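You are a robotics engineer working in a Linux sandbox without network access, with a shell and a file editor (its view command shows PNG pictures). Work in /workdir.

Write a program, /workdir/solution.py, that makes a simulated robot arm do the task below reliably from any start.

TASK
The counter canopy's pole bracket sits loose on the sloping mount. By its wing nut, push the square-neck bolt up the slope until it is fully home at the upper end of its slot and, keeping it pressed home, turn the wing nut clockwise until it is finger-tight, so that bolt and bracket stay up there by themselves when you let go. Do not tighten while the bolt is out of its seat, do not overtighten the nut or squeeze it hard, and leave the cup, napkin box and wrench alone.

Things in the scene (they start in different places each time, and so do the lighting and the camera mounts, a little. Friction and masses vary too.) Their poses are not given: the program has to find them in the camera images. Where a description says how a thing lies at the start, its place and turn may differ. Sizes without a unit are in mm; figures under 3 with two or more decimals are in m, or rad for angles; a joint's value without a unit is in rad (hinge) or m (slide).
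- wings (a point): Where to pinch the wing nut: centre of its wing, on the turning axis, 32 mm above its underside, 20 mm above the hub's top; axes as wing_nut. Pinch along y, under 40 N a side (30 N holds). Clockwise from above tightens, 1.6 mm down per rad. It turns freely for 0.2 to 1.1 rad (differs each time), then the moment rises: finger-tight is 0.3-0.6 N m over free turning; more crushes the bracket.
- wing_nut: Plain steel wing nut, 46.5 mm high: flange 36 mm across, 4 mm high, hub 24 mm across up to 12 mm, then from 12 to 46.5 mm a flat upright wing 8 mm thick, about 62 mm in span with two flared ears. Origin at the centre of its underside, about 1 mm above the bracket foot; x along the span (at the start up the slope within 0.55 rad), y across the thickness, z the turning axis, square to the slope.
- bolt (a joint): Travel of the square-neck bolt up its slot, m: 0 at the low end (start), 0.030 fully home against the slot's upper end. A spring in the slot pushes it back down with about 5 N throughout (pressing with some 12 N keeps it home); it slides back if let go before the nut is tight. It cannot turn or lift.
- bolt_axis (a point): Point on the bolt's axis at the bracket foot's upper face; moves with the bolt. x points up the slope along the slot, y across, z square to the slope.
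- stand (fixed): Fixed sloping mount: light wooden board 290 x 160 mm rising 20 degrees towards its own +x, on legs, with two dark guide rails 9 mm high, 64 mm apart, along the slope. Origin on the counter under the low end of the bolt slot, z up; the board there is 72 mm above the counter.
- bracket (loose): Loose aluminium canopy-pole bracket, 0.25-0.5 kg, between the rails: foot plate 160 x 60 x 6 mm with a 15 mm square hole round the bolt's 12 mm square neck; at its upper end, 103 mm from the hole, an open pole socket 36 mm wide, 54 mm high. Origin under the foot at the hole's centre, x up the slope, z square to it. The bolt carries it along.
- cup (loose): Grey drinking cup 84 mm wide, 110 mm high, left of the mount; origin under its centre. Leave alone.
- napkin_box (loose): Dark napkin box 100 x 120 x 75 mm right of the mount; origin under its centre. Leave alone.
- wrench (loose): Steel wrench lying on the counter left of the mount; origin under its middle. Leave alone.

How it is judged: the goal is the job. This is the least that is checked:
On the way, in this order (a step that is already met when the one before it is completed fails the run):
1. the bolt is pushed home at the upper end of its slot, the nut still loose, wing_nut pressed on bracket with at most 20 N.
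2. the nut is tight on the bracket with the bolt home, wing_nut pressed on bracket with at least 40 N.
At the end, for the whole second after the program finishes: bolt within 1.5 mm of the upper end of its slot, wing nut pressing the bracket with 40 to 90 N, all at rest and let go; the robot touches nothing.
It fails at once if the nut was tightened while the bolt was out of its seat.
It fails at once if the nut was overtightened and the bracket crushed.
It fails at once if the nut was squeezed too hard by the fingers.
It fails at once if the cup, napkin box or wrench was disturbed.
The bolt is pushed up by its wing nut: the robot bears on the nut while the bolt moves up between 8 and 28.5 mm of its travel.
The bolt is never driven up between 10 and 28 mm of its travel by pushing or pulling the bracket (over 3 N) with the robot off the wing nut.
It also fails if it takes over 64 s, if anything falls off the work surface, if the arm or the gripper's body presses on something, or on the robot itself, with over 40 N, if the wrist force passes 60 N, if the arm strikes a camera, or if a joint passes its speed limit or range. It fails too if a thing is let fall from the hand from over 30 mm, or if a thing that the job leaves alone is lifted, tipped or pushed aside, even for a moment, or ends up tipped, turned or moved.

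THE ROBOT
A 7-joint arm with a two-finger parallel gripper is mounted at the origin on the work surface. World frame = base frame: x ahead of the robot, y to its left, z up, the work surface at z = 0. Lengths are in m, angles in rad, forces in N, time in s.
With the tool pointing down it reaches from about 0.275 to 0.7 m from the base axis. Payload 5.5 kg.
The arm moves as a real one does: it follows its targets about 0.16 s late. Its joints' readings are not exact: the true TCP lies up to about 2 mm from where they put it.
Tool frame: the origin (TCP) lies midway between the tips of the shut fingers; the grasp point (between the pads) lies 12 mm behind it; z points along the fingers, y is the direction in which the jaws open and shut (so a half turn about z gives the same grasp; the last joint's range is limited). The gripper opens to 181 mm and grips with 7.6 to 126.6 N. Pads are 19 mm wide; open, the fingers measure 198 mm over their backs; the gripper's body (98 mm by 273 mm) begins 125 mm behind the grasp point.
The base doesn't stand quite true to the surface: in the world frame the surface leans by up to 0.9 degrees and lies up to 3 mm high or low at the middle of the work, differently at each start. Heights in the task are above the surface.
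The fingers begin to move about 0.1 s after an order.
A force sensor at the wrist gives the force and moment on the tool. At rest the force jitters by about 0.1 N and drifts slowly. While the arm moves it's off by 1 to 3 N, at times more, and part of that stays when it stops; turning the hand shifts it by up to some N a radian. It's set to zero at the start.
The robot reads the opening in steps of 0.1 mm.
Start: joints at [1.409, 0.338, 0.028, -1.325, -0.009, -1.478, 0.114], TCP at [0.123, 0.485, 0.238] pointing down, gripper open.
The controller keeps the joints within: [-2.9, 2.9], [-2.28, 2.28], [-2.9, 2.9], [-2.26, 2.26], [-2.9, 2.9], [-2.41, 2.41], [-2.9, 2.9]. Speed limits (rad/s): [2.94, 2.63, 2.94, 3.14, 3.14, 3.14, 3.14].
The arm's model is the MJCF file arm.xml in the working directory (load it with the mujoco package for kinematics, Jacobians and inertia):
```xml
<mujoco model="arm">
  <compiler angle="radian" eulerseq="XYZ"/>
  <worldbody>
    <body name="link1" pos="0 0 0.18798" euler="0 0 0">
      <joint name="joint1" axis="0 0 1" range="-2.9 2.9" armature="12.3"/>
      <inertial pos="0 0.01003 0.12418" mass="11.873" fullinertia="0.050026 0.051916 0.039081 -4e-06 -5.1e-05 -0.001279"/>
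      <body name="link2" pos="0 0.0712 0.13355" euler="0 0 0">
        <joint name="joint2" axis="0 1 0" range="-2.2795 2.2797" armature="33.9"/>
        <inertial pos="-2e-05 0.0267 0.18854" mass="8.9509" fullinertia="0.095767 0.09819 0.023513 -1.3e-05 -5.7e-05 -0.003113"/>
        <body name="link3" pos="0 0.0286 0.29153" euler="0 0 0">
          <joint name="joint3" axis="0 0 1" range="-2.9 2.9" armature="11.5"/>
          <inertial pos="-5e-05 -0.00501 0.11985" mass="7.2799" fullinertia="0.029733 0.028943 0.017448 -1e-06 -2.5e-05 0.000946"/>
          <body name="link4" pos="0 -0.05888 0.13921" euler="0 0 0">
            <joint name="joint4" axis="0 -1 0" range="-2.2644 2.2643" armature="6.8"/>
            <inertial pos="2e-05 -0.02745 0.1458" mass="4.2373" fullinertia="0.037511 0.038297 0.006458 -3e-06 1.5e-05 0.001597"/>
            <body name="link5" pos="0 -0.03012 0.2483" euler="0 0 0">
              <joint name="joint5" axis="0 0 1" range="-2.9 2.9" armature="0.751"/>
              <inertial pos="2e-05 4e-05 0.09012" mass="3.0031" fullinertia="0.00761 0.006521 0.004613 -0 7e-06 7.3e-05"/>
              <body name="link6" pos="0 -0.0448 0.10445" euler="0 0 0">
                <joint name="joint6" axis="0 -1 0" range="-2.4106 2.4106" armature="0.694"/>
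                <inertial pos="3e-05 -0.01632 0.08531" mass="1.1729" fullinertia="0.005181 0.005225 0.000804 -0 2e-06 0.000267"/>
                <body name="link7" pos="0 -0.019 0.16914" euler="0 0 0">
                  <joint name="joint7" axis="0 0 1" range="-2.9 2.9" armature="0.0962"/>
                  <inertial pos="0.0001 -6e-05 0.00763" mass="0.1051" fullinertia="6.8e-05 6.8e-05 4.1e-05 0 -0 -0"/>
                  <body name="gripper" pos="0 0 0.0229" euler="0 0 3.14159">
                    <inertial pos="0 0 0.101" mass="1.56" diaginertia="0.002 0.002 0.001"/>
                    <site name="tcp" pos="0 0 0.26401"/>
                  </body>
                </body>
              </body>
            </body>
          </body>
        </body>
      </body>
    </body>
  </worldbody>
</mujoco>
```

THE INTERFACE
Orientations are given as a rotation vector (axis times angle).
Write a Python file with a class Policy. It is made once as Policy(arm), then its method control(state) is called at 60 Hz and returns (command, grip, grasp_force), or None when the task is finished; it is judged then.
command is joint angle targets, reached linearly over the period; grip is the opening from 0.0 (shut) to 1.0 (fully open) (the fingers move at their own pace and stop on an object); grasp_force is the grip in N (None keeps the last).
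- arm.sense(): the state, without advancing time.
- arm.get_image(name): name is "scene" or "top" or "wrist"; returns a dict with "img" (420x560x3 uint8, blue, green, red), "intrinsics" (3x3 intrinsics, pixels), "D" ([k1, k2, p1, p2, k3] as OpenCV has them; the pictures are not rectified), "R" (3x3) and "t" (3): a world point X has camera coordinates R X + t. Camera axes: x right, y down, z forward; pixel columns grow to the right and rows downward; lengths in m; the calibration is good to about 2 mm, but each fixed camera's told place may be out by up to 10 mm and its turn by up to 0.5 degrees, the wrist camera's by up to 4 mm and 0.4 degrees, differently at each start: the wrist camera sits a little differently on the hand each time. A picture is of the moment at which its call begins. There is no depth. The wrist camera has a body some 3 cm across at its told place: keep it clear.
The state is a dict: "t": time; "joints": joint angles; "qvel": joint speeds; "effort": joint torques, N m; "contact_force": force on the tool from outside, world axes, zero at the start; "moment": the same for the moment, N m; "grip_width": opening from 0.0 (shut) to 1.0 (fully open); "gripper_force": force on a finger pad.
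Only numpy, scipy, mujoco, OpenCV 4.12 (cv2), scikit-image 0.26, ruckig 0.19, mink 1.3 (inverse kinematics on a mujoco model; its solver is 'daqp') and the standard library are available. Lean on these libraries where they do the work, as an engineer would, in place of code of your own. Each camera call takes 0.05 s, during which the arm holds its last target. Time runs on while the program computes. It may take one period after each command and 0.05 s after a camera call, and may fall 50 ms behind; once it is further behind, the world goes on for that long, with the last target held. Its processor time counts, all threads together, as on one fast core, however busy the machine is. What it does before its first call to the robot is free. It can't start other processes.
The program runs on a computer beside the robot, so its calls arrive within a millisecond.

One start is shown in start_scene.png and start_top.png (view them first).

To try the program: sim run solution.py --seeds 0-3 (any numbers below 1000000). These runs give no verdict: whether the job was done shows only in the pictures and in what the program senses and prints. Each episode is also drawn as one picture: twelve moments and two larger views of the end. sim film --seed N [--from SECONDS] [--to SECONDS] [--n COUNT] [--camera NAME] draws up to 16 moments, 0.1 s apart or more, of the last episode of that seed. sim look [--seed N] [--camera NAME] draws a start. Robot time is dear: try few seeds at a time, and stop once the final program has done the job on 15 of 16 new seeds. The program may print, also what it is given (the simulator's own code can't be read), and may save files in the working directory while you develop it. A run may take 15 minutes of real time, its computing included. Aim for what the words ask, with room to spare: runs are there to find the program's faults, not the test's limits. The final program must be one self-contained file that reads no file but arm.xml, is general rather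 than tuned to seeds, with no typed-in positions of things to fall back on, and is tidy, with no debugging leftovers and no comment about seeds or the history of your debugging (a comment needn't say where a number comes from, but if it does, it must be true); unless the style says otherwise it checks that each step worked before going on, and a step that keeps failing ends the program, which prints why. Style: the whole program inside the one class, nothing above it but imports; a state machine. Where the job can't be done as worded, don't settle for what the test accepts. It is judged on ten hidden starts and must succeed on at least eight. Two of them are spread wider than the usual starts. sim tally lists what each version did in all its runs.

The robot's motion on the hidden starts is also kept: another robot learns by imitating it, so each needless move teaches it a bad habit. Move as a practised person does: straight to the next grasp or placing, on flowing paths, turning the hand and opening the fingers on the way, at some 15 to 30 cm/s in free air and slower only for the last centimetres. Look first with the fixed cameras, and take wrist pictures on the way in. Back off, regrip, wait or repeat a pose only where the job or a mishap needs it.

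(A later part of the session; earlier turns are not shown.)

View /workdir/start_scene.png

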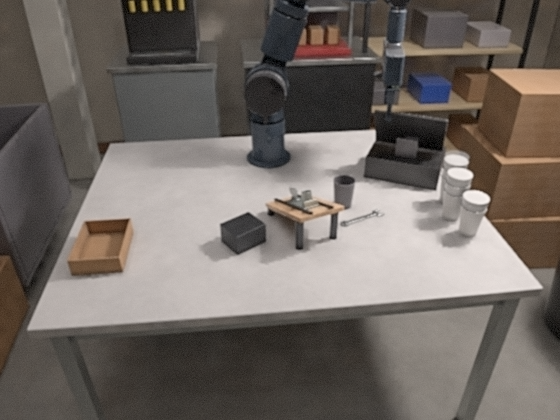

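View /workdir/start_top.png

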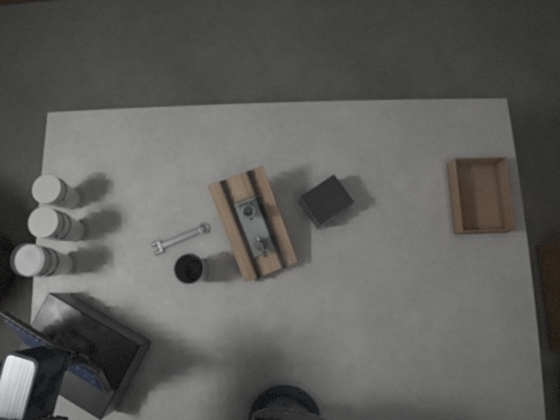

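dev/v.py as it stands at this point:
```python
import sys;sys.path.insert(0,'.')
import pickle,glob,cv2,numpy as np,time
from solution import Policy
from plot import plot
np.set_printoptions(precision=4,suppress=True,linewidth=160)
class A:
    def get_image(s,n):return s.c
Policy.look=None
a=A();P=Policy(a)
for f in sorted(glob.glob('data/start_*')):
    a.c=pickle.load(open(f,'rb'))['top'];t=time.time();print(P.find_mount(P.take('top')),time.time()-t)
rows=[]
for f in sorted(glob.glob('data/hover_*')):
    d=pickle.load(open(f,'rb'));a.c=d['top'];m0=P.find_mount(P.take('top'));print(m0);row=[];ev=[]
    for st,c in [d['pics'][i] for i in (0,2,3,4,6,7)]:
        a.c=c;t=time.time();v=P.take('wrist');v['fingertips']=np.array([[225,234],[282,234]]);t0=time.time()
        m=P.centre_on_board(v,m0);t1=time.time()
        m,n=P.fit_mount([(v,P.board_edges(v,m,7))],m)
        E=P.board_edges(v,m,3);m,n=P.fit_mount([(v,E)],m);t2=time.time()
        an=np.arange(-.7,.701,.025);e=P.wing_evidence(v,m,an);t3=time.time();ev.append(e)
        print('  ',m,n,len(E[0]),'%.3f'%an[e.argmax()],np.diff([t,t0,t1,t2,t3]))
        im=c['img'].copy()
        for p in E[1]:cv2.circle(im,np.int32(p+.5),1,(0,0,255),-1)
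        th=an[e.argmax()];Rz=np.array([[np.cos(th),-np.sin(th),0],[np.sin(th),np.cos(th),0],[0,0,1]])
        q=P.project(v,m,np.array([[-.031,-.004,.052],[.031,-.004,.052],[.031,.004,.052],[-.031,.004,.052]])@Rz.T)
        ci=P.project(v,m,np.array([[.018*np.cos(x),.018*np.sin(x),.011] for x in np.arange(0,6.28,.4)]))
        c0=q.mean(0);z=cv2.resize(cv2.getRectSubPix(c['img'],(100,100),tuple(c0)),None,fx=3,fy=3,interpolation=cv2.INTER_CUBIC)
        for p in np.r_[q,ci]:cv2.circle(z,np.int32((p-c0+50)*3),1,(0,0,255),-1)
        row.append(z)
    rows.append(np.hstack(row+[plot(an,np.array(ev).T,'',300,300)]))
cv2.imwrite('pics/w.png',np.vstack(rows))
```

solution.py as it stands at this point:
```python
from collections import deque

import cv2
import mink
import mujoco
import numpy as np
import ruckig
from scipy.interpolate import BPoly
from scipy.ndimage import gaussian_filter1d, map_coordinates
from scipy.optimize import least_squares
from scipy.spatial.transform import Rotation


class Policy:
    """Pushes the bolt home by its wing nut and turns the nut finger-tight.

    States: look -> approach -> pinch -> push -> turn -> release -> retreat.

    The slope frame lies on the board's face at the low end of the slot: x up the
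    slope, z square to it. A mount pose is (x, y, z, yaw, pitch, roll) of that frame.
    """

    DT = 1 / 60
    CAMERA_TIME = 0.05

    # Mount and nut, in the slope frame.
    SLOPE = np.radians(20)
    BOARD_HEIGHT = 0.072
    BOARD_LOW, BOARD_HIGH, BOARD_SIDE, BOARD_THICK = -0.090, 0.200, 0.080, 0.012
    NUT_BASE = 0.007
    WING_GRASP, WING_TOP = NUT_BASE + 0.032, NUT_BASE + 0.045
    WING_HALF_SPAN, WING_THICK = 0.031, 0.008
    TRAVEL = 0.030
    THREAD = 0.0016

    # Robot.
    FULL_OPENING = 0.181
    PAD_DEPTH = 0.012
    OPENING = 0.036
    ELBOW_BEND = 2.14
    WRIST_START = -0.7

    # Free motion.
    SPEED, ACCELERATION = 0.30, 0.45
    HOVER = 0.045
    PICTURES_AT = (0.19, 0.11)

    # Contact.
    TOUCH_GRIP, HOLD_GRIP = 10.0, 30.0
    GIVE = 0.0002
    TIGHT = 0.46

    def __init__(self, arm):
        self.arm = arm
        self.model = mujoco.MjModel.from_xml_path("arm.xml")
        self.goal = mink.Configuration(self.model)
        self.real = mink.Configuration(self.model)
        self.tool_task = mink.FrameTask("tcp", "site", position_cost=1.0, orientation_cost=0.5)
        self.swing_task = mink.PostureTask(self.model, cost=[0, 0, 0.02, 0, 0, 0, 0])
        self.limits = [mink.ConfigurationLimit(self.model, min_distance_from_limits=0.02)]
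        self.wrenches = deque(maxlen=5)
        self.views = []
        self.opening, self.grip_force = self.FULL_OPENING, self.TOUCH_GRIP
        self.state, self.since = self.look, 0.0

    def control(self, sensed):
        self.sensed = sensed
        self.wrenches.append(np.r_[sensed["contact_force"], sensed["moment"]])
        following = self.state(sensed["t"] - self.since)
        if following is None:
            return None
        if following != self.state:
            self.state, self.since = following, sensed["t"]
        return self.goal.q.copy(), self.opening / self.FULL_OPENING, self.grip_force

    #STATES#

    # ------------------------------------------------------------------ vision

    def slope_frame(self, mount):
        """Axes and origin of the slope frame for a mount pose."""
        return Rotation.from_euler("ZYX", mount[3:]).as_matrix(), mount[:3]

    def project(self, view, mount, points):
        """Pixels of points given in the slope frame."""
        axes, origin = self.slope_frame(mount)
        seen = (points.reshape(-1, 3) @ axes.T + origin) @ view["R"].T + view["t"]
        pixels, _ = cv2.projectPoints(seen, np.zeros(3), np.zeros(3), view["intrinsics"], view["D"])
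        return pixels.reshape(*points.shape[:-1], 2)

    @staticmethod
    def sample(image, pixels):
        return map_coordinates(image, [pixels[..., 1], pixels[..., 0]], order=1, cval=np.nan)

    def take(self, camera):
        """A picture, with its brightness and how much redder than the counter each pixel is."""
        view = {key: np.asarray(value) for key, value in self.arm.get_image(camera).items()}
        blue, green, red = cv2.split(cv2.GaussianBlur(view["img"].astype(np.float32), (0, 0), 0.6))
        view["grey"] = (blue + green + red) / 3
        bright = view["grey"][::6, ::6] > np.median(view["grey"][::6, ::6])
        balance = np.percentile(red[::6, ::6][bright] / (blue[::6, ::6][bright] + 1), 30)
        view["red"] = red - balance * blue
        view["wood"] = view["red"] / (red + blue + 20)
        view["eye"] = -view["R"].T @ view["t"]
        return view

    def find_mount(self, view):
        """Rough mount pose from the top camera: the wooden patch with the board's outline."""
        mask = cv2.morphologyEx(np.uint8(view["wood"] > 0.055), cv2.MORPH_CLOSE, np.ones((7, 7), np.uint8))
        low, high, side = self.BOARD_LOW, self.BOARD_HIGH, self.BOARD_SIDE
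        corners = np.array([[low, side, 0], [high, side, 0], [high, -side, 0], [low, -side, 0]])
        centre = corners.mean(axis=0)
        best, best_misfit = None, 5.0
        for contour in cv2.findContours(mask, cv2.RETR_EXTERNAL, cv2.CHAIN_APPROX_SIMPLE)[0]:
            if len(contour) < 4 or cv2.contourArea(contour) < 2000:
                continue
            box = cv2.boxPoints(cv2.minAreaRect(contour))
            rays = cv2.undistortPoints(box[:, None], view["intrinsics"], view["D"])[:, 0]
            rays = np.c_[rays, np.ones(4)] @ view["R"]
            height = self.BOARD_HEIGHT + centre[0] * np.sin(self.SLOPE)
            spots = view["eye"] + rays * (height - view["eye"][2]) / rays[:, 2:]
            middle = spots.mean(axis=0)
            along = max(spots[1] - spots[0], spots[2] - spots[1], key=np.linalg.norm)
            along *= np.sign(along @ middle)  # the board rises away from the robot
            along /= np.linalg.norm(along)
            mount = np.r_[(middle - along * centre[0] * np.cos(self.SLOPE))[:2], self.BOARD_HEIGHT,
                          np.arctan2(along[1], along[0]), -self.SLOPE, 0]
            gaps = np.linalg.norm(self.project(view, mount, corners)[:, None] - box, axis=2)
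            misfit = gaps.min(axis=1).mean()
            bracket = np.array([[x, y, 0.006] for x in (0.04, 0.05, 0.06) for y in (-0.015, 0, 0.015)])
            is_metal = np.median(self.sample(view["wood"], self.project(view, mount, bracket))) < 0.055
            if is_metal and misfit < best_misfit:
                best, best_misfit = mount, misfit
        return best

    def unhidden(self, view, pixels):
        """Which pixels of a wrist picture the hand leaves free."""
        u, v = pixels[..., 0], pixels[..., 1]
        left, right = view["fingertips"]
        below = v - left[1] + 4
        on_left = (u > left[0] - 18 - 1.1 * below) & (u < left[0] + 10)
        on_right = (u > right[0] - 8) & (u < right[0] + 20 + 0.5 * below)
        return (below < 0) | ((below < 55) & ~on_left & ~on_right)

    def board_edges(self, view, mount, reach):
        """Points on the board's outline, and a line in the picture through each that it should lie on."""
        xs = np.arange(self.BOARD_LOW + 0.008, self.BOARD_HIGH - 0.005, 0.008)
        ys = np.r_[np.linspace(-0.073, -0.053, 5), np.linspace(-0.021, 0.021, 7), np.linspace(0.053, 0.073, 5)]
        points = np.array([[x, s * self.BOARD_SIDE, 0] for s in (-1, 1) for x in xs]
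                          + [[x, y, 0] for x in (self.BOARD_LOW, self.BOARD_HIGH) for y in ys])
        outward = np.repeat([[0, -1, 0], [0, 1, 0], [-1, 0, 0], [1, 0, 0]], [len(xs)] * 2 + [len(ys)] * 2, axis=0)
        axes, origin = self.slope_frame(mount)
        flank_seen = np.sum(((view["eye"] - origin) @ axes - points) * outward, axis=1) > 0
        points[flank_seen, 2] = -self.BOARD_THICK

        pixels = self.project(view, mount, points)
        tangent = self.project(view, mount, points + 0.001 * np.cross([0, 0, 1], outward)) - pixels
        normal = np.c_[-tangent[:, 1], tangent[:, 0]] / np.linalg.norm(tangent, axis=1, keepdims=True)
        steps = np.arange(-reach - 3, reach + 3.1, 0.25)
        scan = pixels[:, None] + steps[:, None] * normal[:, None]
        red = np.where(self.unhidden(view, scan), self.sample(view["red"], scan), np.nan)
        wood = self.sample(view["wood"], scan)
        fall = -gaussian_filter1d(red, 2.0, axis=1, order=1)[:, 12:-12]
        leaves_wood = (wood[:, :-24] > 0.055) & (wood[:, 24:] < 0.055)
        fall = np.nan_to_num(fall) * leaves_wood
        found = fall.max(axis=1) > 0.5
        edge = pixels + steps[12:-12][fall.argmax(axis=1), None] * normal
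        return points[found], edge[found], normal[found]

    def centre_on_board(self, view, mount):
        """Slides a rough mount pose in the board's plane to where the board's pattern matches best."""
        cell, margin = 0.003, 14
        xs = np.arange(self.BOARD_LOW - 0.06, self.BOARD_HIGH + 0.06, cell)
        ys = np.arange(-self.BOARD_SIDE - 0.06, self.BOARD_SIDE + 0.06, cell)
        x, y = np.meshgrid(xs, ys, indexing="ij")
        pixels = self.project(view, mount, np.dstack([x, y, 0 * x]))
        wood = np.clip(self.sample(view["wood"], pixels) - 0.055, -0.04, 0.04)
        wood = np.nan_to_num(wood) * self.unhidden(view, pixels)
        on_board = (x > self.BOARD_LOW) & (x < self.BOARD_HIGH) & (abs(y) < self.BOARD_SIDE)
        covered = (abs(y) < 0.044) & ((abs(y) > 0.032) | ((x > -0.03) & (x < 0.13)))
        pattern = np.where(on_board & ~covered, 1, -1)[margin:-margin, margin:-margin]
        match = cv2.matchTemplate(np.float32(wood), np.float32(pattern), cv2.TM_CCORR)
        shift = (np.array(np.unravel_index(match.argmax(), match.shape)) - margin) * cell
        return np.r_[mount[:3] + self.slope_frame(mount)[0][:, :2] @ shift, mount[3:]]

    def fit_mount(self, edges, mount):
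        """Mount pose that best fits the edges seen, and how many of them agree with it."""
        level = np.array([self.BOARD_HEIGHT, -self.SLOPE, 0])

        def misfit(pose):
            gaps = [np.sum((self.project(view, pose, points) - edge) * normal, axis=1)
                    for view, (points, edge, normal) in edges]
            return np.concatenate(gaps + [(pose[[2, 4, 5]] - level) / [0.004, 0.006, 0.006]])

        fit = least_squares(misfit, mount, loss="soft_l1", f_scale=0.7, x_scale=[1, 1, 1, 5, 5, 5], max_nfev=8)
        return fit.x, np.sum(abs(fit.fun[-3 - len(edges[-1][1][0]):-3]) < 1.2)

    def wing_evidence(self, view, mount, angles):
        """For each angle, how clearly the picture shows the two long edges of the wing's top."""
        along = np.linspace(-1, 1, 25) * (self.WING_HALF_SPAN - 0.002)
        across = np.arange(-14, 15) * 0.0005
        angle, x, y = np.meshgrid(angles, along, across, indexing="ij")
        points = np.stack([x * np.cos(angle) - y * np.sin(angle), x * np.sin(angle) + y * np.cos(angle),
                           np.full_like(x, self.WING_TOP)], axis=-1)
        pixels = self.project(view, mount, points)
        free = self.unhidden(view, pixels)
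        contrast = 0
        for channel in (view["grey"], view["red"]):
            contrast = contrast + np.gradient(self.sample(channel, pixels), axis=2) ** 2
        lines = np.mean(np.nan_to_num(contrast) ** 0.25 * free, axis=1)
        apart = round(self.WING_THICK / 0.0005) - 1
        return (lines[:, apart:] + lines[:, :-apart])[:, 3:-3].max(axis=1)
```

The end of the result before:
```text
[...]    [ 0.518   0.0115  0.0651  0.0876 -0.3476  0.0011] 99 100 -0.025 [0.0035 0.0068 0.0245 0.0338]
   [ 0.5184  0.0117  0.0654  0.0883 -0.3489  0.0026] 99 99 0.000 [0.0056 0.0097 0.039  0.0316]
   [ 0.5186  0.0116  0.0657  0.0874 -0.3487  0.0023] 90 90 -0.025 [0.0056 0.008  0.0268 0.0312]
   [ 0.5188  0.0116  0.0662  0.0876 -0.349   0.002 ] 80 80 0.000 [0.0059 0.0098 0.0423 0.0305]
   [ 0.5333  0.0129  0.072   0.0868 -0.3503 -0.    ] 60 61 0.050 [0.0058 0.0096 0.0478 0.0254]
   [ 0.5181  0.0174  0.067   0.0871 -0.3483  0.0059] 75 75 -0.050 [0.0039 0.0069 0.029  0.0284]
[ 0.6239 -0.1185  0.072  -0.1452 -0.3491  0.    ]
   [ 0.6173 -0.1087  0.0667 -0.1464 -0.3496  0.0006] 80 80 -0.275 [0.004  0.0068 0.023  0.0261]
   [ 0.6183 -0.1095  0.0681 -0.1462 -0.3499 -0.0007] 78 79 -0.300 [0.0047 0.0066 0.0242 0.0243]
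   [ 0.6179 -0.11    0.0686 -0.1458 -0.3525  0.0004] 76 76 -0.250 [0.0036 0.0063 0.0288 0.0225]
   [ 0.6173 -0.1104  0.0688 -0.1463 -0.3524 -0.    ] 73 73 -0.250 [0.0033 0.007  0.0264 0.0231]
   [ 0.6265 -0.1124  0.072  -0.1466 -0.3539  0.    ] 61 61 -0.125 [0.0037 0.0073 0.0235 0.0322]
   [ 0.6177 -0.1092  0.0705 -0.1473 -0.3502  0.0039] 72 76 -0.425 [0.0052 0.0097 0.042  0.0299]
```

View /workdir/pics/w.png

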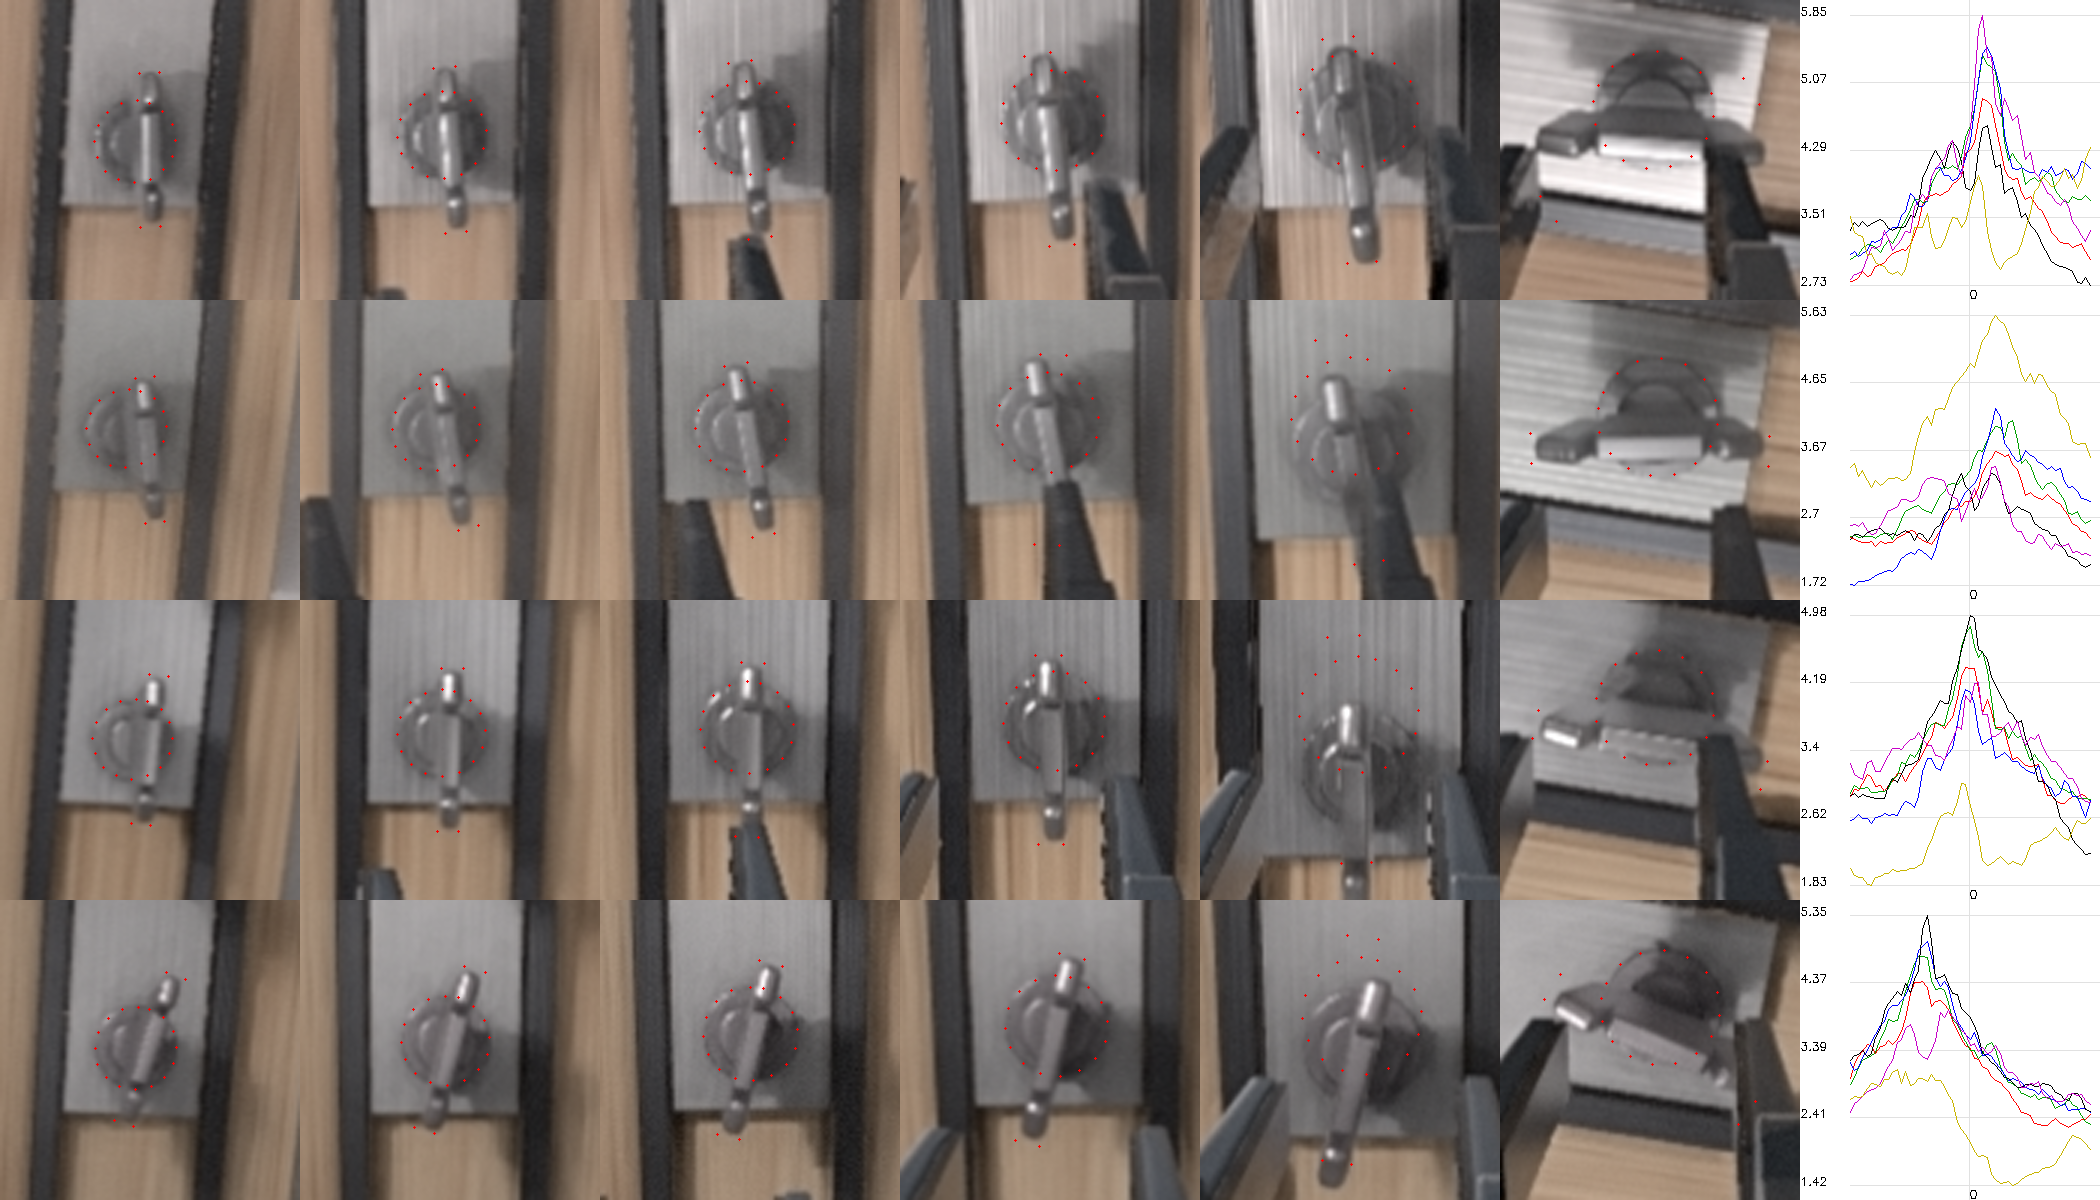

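```bash
cd /workdir; python - <<'E'
s=open('solution.py').read()
a=s.index('    def project(self');b=s.index('    def unhidden')
s=s[:a]+'''    def project(self, view, mount, points):
        """Pixels of points given in the slope frame."""
        axes, origin = self.slope_frame(mount)
        seen = points @ (view["K"] @ view["R"] @ axes).T + view["K"] @ view["R"] @ (origin - view["eye"])
        return seen[..., :2] / seen[..., 2:]

    @staticmethod
    def sample(image, pixels):
        """Values of an image at an array of pixels; NaN outside it."""
        return map_coordinates(image, [pixels[..., 1], pixels[..., 0]], order=1, cval=np.nan)

    def take(self, camera):
        """A rectified picture as brightness, redness beyond the counter's, and likeness to wood."""
        shot = self.arm.get_image(camera)
        K, R = np.asarray(shot["intrinsics"]), np.asarray(shot["R"])
        image = cv2.undistort(np.float32(shot["img"]), K, np.asarray(shot["D"]))
        blue, green, red = cv2.split(image)
        grey = (blue + green + red) / 3
        bright = grey[::6, ::6] > np.median(grey[::6, ::6])
        balance = np.percentile(red[::6, ::6][bright] / (blue[::6, ::6][bright] + 1), 30)
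        redness = cv2.GaussianBlur(red - np.float32(balance) * blue, (0, 0), 0.7)
        return {"K": K, "R": R, "eye": -R.T @ shot["t"], "grey": grey, "red": redness,
                "wood": redness / (2 * grey + 20)}

    def find_mount(self, view):
        """Rough mount pose from the top camera: the board-sized wooden patch with metal in its middle."""
        mask = cv2.morphologyEx(np.uint8(view["wood"] > self.WOOD), cv2.MORPH_CLOSE, np.ones((7, 7), np.uint8))
        board_size = np.array([self.BOARD_HIGH - self.BOARD_LOW, 2 * self.BOARD_SIDE])
        to_middle = (self.BOARD_HIGH + self.BOARD_LOW) / 2
        bracket = np.array([[x, y, 0.006] for x in (0.04, 0.05, 0.06) for y in (-0.015, 0, 0.015)])
        best, best_misfit = None, 0.03
        for contour in cv2.findContours(mask, cv2.RETR_EXTERNAL, cv2.CHAIN_APPROX_SIMPLE)[0]:
            if cv2.contourArea(contour) < 2000:
                continue
            rays = np.c_[contour[:, 0], np.ones(len(contour))] @ np.linalg.inv(view["K"]).T @ view["R"]
            mount = np.array([0, 0, self.BOARD_HEIGHT, 0, 0, 0])
            for _ in range(5):
                axes, origin = self.slope_frame(mount)
                depth = (origin - view["eye"]) @ axes[:, 2] / (rays @ axes[:, 2])
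                outline = (view["eye"] + rays * depth[:, None] - origin) @ axes[:, :2]
                box = cv2.boxPoints(cv2.minAreaRect(np.float32(outline))) @ axes[:, :2].T + origin
                length, width = sorted([box[1] - box[0], box[2] - box[1]], key=np.linalg.norm, reverse=True)
                middle = box.mean(axis=0)[:2]
                uphill = length[:2] * np.sign(length[:2] @ middle)  # the board rises away from the robot
                uphill /= np.linalg.norm(uphill)
                mount = np.r_[middle - uphill * to_middle * np.cos(self.SLOPE), self.BOARD_HEIGHT,
                              np.arctan2(uphill[1], uphill[0]), -self.SLOPE, 0]
            misfit = np.linalg.norm(np.linalg.norm([length, width], axis=1) - board_size)
            metal = np.median(self.sample(view["wood"], self.project(view, mount, bracket))) < self.WOOD
            if metal and misfit < best_misfit:
                best, best_misfit = mount, misfit
        return best

'''+s[b:]
s=s.replace('0.055','self.WOOD').replace('    THREAD = 0.0016\n','    THREAD = 0.0016\n    WOOD = 0.055\n')
a=s.index('    def wing_evidence')
s=s[:a]+'''    def wing_evidence(self, view, mount, angles):
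        """For each angle, how clearly the picture shows the two long edges of the wing's top."""
        cell, half = 0.0005, 66
        x, y = np.mgrid[-half:half + 1, -half:half + 1] * cell
        pixels = self.project(view, mount, np.dstack([x, y, np.full_like(x, self.WING_TOP)]))
        plan = np.dstack([self.sample(view["grey"], pixels), 2 * self.sample(view["red"], pixels)])
        plan[~self.unhidden(view, pixels)] = np.nan
        apart = round(self.WING_THICK / cell) - 1
        evidence = []
        for angle in angles:
            turn = cv2.getRotationMatrix2D((half, half), -np.degrees(angle), 1)
            strip = cv2.warpAffine(plan, turn, plan.shape[:2])[half - 56:half + 56, half - 11:half + 12]
            steps = np.nan_to_num(strip[:, 2:] - strip[:, :-2]).reshape(7, 16, -1, 2).mean(axis=1)
            lines = np.average(np.linalg.norm(steps, axis=2) ** 0.5, axis=0, weights=[2, 2, 1, 1, 1, 2, 2])
            evidence.append(np.max(lines[apart:] + lines[:-apart]))
        return np.array(evidence)
'''
open('solution.py','w').write(s)
E
cat >> dev/v.py <<'E'
from scipy.optimize import least_squares
for f in sorted(glob.glob('data/hover_*')):
    d=pickle.load(open(f,'rb'));a.c=d['top'];m0=P.find_mount(P.take('top'));Es=[]
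    for st,c in [d['pics'][i] for i in (0,1,2,3,4,5)]:
        a.c=c;v=P.take('wrist');v['fingertips']=np.array([[225,234],[282,234]])
        if not Es:m=P.centre_on_board(v,m0)
        m,n=P.fit_mount(Es+[(v,P.board_edges(v,m,7))],m)
        Es.append((v,P.board_edges(v,m,3)));m,n=P.fit_mount(Es,m)
    r=least_squares(lambda p:np.concatenate([np.sum((P.project(v,p[:6],a_)-b_)*n_,1)-p[6] for v,(a_,b_,n_) in Es]),np.r_[m,0],loss='soft_l1',f_scale=.5)
    print(m,r.x,r.fun.std())
E
sed -i 's/in (0,2,3,4,6,7)/in (0,1,2,3,4,5)/' dev/v.py
OMP_NUM_THREADS=1 python dev/v.py
```

View /workdir/pics/w.png

```text
[ 0.463  -0.0307  0.072  -0.1782 -0.3491  0.    ] 0.042966365814208984
[ 0.528   0.015   0.072   0.0842 -0.3491  0.    ] 0.01218724250793457
[ 0.4953  0.1164  0.072   0.7169 -0.3491  0.    ] 0.009495019912719727
[ 0.6169 -0.1167  0.072  -0.1483 -0.3491  0.    ] 0.014249563217163086
[ 0.451  -0.1102  0.072  -0.2354 -0.3491  0.    ] 0.015214204788208008
[ 0.4729  0.1442  0.072  -0.4936 -0.3491  0.    ] 0.013298988342285156
[ 0.57    0.004   0.072  -0.3027 -0.3491  0.    ] 0.016625404357910156
[ 0.5133  0.179   0.072  -0.3599 -0.3491  0.    ] 0.014920711517333984
[ 0.463  -0.0308  0.072  -0.1766 -0.3491  0.    ]
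   [ 0.4517 -0.0303  0.0689 -0.1689 -0.3471  0.0009] 86 86 0.125 [0.0061 0.0064 0.0319 0.0435]
   [ 0.452  -0.0303  0.0693 -0.1695 -0.3472  0.0004] 84 85 0.125 [0.0116 0.0032 0.0205 0.0302]
   [ 0.4519 -0.0305  0.07   -0.1709 -0.3461  0.0033] 99 99 0.125 [0.01   0.0047 0.0286 0.0408]
   [ 0.4522 -0.031   0.0704 -0.1714 -0.3475  0.0042] 90 90 0.075 [0.0093 0.0032 0.0209 0.0409]
   [ 0.4523 -0.0315  0.0712 -0.1728 -0.3471  0.0021] 79 79 0.050 [0.011  0.0058 0.0366 0.0439]
   [ 0.4524 -0.0318  0.0714 -0.1726 -0.3466  0.0027] 78 78 0.050 [0.0088 0.0051 0.0358 0.0281]
[ 0.4953  0.1164  0.072   0.7169 -0.3491  0.    ]
   [ 0.5015  0.1054  0.0677  0.7185 -0.3431  0.0049] 93 93 0.225 [0.0102 0.0055 0.0388 0.0345]
   [ 0.5015  0.1052  0.068   0.7185 -0.3465  0.0021] 93 93 0.150 [0.0081 0.004  0.0234 0.028 ]
   [ 0.5017  0.1049  0.0686  0.7172 -0.3447  0.0026] 98 98 0.250 [0.0082 0.0048 0.0236 0.0376]
   [ 0.5019  0.1045  0.0688  0.7175 -0.3455  0.0026] 89 89 0.150 [0.0099 0.0051 0.031  0.0279]
   [ 0.5019  0.1041  0.0688  0.716  -0.3452  0.0016] 79 79 0.125 [0.0082 0.0046 0.0273 0.0288]
   [ 0.5018  0.1037  0.0689  0.7154 -0.3448  0.0041] 78 78 0.125 [0.0086 0.004  0.0224 0.0322]
[ 0.528   0.0149  0.072   0.0865 -0.3491  0.    ]
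   [ 0.518   0.0115  0.0651  0.0876 -0.3478  0.0019] 99 99 0.000 [0.0076 0.0037 0.0251 0.0371]
   [ 0.5181  0.0117  0.0652  0.0884 -0.3485  0.0029] 100 100 0.000 [0.0121 0.0053 0.0376 0.0416]
   [ 0.5184  0.0117  0.0654  0.0883 -0.3489  0.003 ] 99 99 0.000 [0.0094 0.0052 0.0348 0.0398]
   [ 0.5187  0.0116  0.0656  0.0874 -0.3487  0.0031] 90 90 0.125 [0.0093 0.0051 0.0314 0.0276]
   [ 0.5187  0.0117  0.0661  0.0873 -0.349   0.0022] 80 80 0.000 [0.0084 0.0039 0.0229 0.0322]
   [ 0.5187  0.0117  0.0661  0.0874 -0.3501  0.0012] 78 78 0.000 [0.0086 0.0037 0.02   0.0264]
[ 0.6172 -0.1165  0.072  -0.1483 -0.3491  0.    ]
   [ 0.6175 -0.1087  0.0664 -0.1469 -0.349   0.0007] 78 78 -0.325 [0.0069 0.0032 0.0262 0.0293]
   [ 0.6181 -0.1091  0.0674 -0.1456 -0.3496  0.0007] 81 81 -0.325 [0.0077 0.0035 0.0248 0.0337]
   [ 0.6183 -0.1095  0.0678 -0.1466 -0.3502 -0.0006] 76 77 -0.250 [0.0076 0.0032 0.0205 0.0283]
   [ 0.618  -0.1099  0.0684 -0.1463 -0.3519  0.0005] 74 74 -0.275 [0.0081 0.0039 0.0215 0.0275]
   [ 0.6175 -0.1104  0.0686 -0.1465 -0.3526  0.    ] 73 73 -0.250 [0.0087 0.0033 0.0211 0.0302]
   [ 0.6262 -0.112   0.072  -0.1461 -0.3539 -0.    ] 65 65 -0.075 [0.0082 0.0031 0.0227 0.0296]
[ 0.4526 -0.0309  0.0708 -0.1723 -0.3399  0.0021] [ 0.4544 -0.0321  0.0658 -0.1715 -0.3421  0.0403 -1.1882] 0.5701758523582308
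[ 0.5023  0.1049  0.0683  0.7162 -0.3371  0.0082] [ 0.5035  0.105   0.0652  0.7167 -0.3399  0.0281 -0.8332] 0.37310105780743136
[ 0.5184  0.0116  0.0657  0.0878 -0.349   0.0085] [ 0.5183  0.0115  0.0659  0.0878 -0.349   0.0112  0.0489] 0.30937275529191544
[ 0.6177 -0.1097  0.0663 -0.1471 -0.3569 -0.0005] [ 0.6202 -0.1111  0.0585 -0.1467 -0.3613  0.06   -1.672 ] 0.42214967394476133
```

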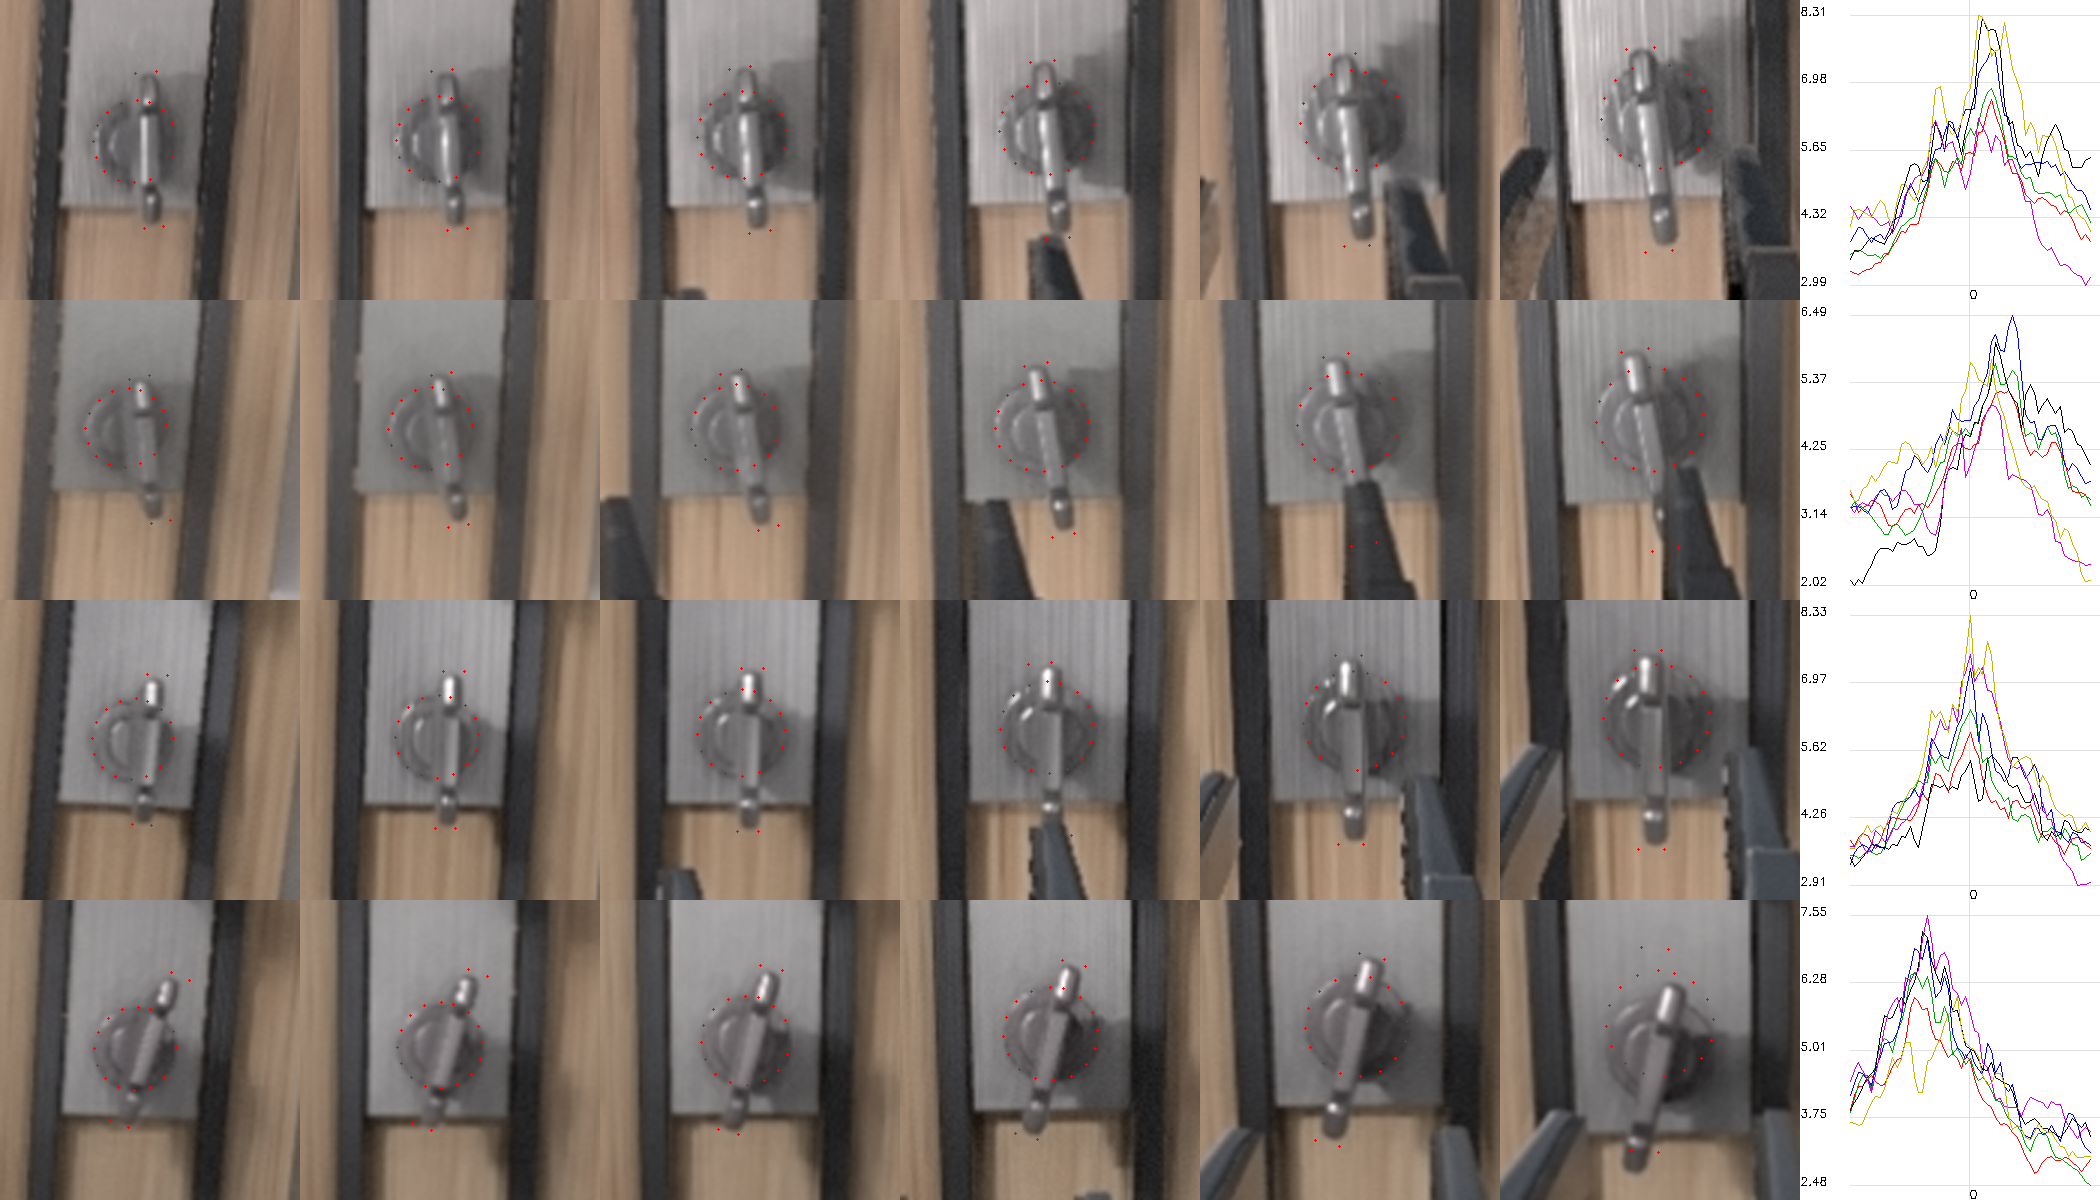

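```bash
cd /workdir; cat > dev/v2.py <<'E'
import sys;sys.path.insert(0,'.')
import pickle,glob,cv2,numpy as np,time
from solution import Policy
class A:
    def get_image(s,n):return s.c
Policy.look=None
a=A();P=Policy(a);rows=[]
for f in sorted(glob.glob('data/hover_*')):
    d=pickle.load(open(f,'rb'));a.c=d['top'];m0=P.find_mount(P.take('top'));row=[]
    for st,c in [d['pics'][i] for i in (0,2,4)]:
        a.c=c;v=P.take('wrist');v['fingertips']=np.array([[225,234],[282,234]])
        m=P.centre_on_board(v,m0);m,n=P.fit_mount([(v,P.board_edges(v,m,7))],m);m,n=P.fit_mount([(v,P.board_edges(v,m,3))],m)
        x,y=-np.mgrid[-200:200,-150:150]*.0002
        px=P.project(v,m,np.dstack([x,y,x*0+.052])).astype(np.float32)
        for ch,k,o in(('grey',1.6,-50),('red',4,60)):
            im=np.uint8(np.clip(cv2.remap(v[ch],px,None,cv2.INTER_CUBIC)*k+o,0,255));im=cv2.cvtColor(im,8)
            for r in(-150,-100,-50,0,50,100,150):cv2.circle(im,(150,200+r),1,(0,0,255),-1)
            row.append(im)
    rows.append(np.hstack(row))
cv2.imwrite('pics/w.png',np.vstack(rows))
import cProfile,pstats
pr=cProfile.Profile();pr.enable()
for i in range(20):P.fit_mount([(v,P.board_edges(v,m,7))],m+.001);P.wing_evidence(v,m,np.arange(-.7,.7,.025));P.take('w')
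pr.disable();pstats.Stats(pr).sort_stats('cumtime').print_stats(18)
E
OMP_NUM_THREADS=1 python dev/v2.py | cut -c1-60,110-220
```

View /workdir/pics/w.png

```text
         197261 function calls (197121 primitive calls) in 1

   Ordered by: cumulative time
   List reduced from 284 to 18 due to restriction <18>

   ncalls  tottime  percall  cumtime  percall filename:linen
       20    0.064    0.003    0.702    0.035 /workdir/solut
       20    0.001    0.000    0.331    0.017 /workdir/solut
     1120    0.242    0.000    0.242    0.000 {warpAffine}
       20    0.033    0.002    0.171    0.009 /workdir/solut
     1000    0.028    0.000    0.140    0.000 /workdir/solut
```

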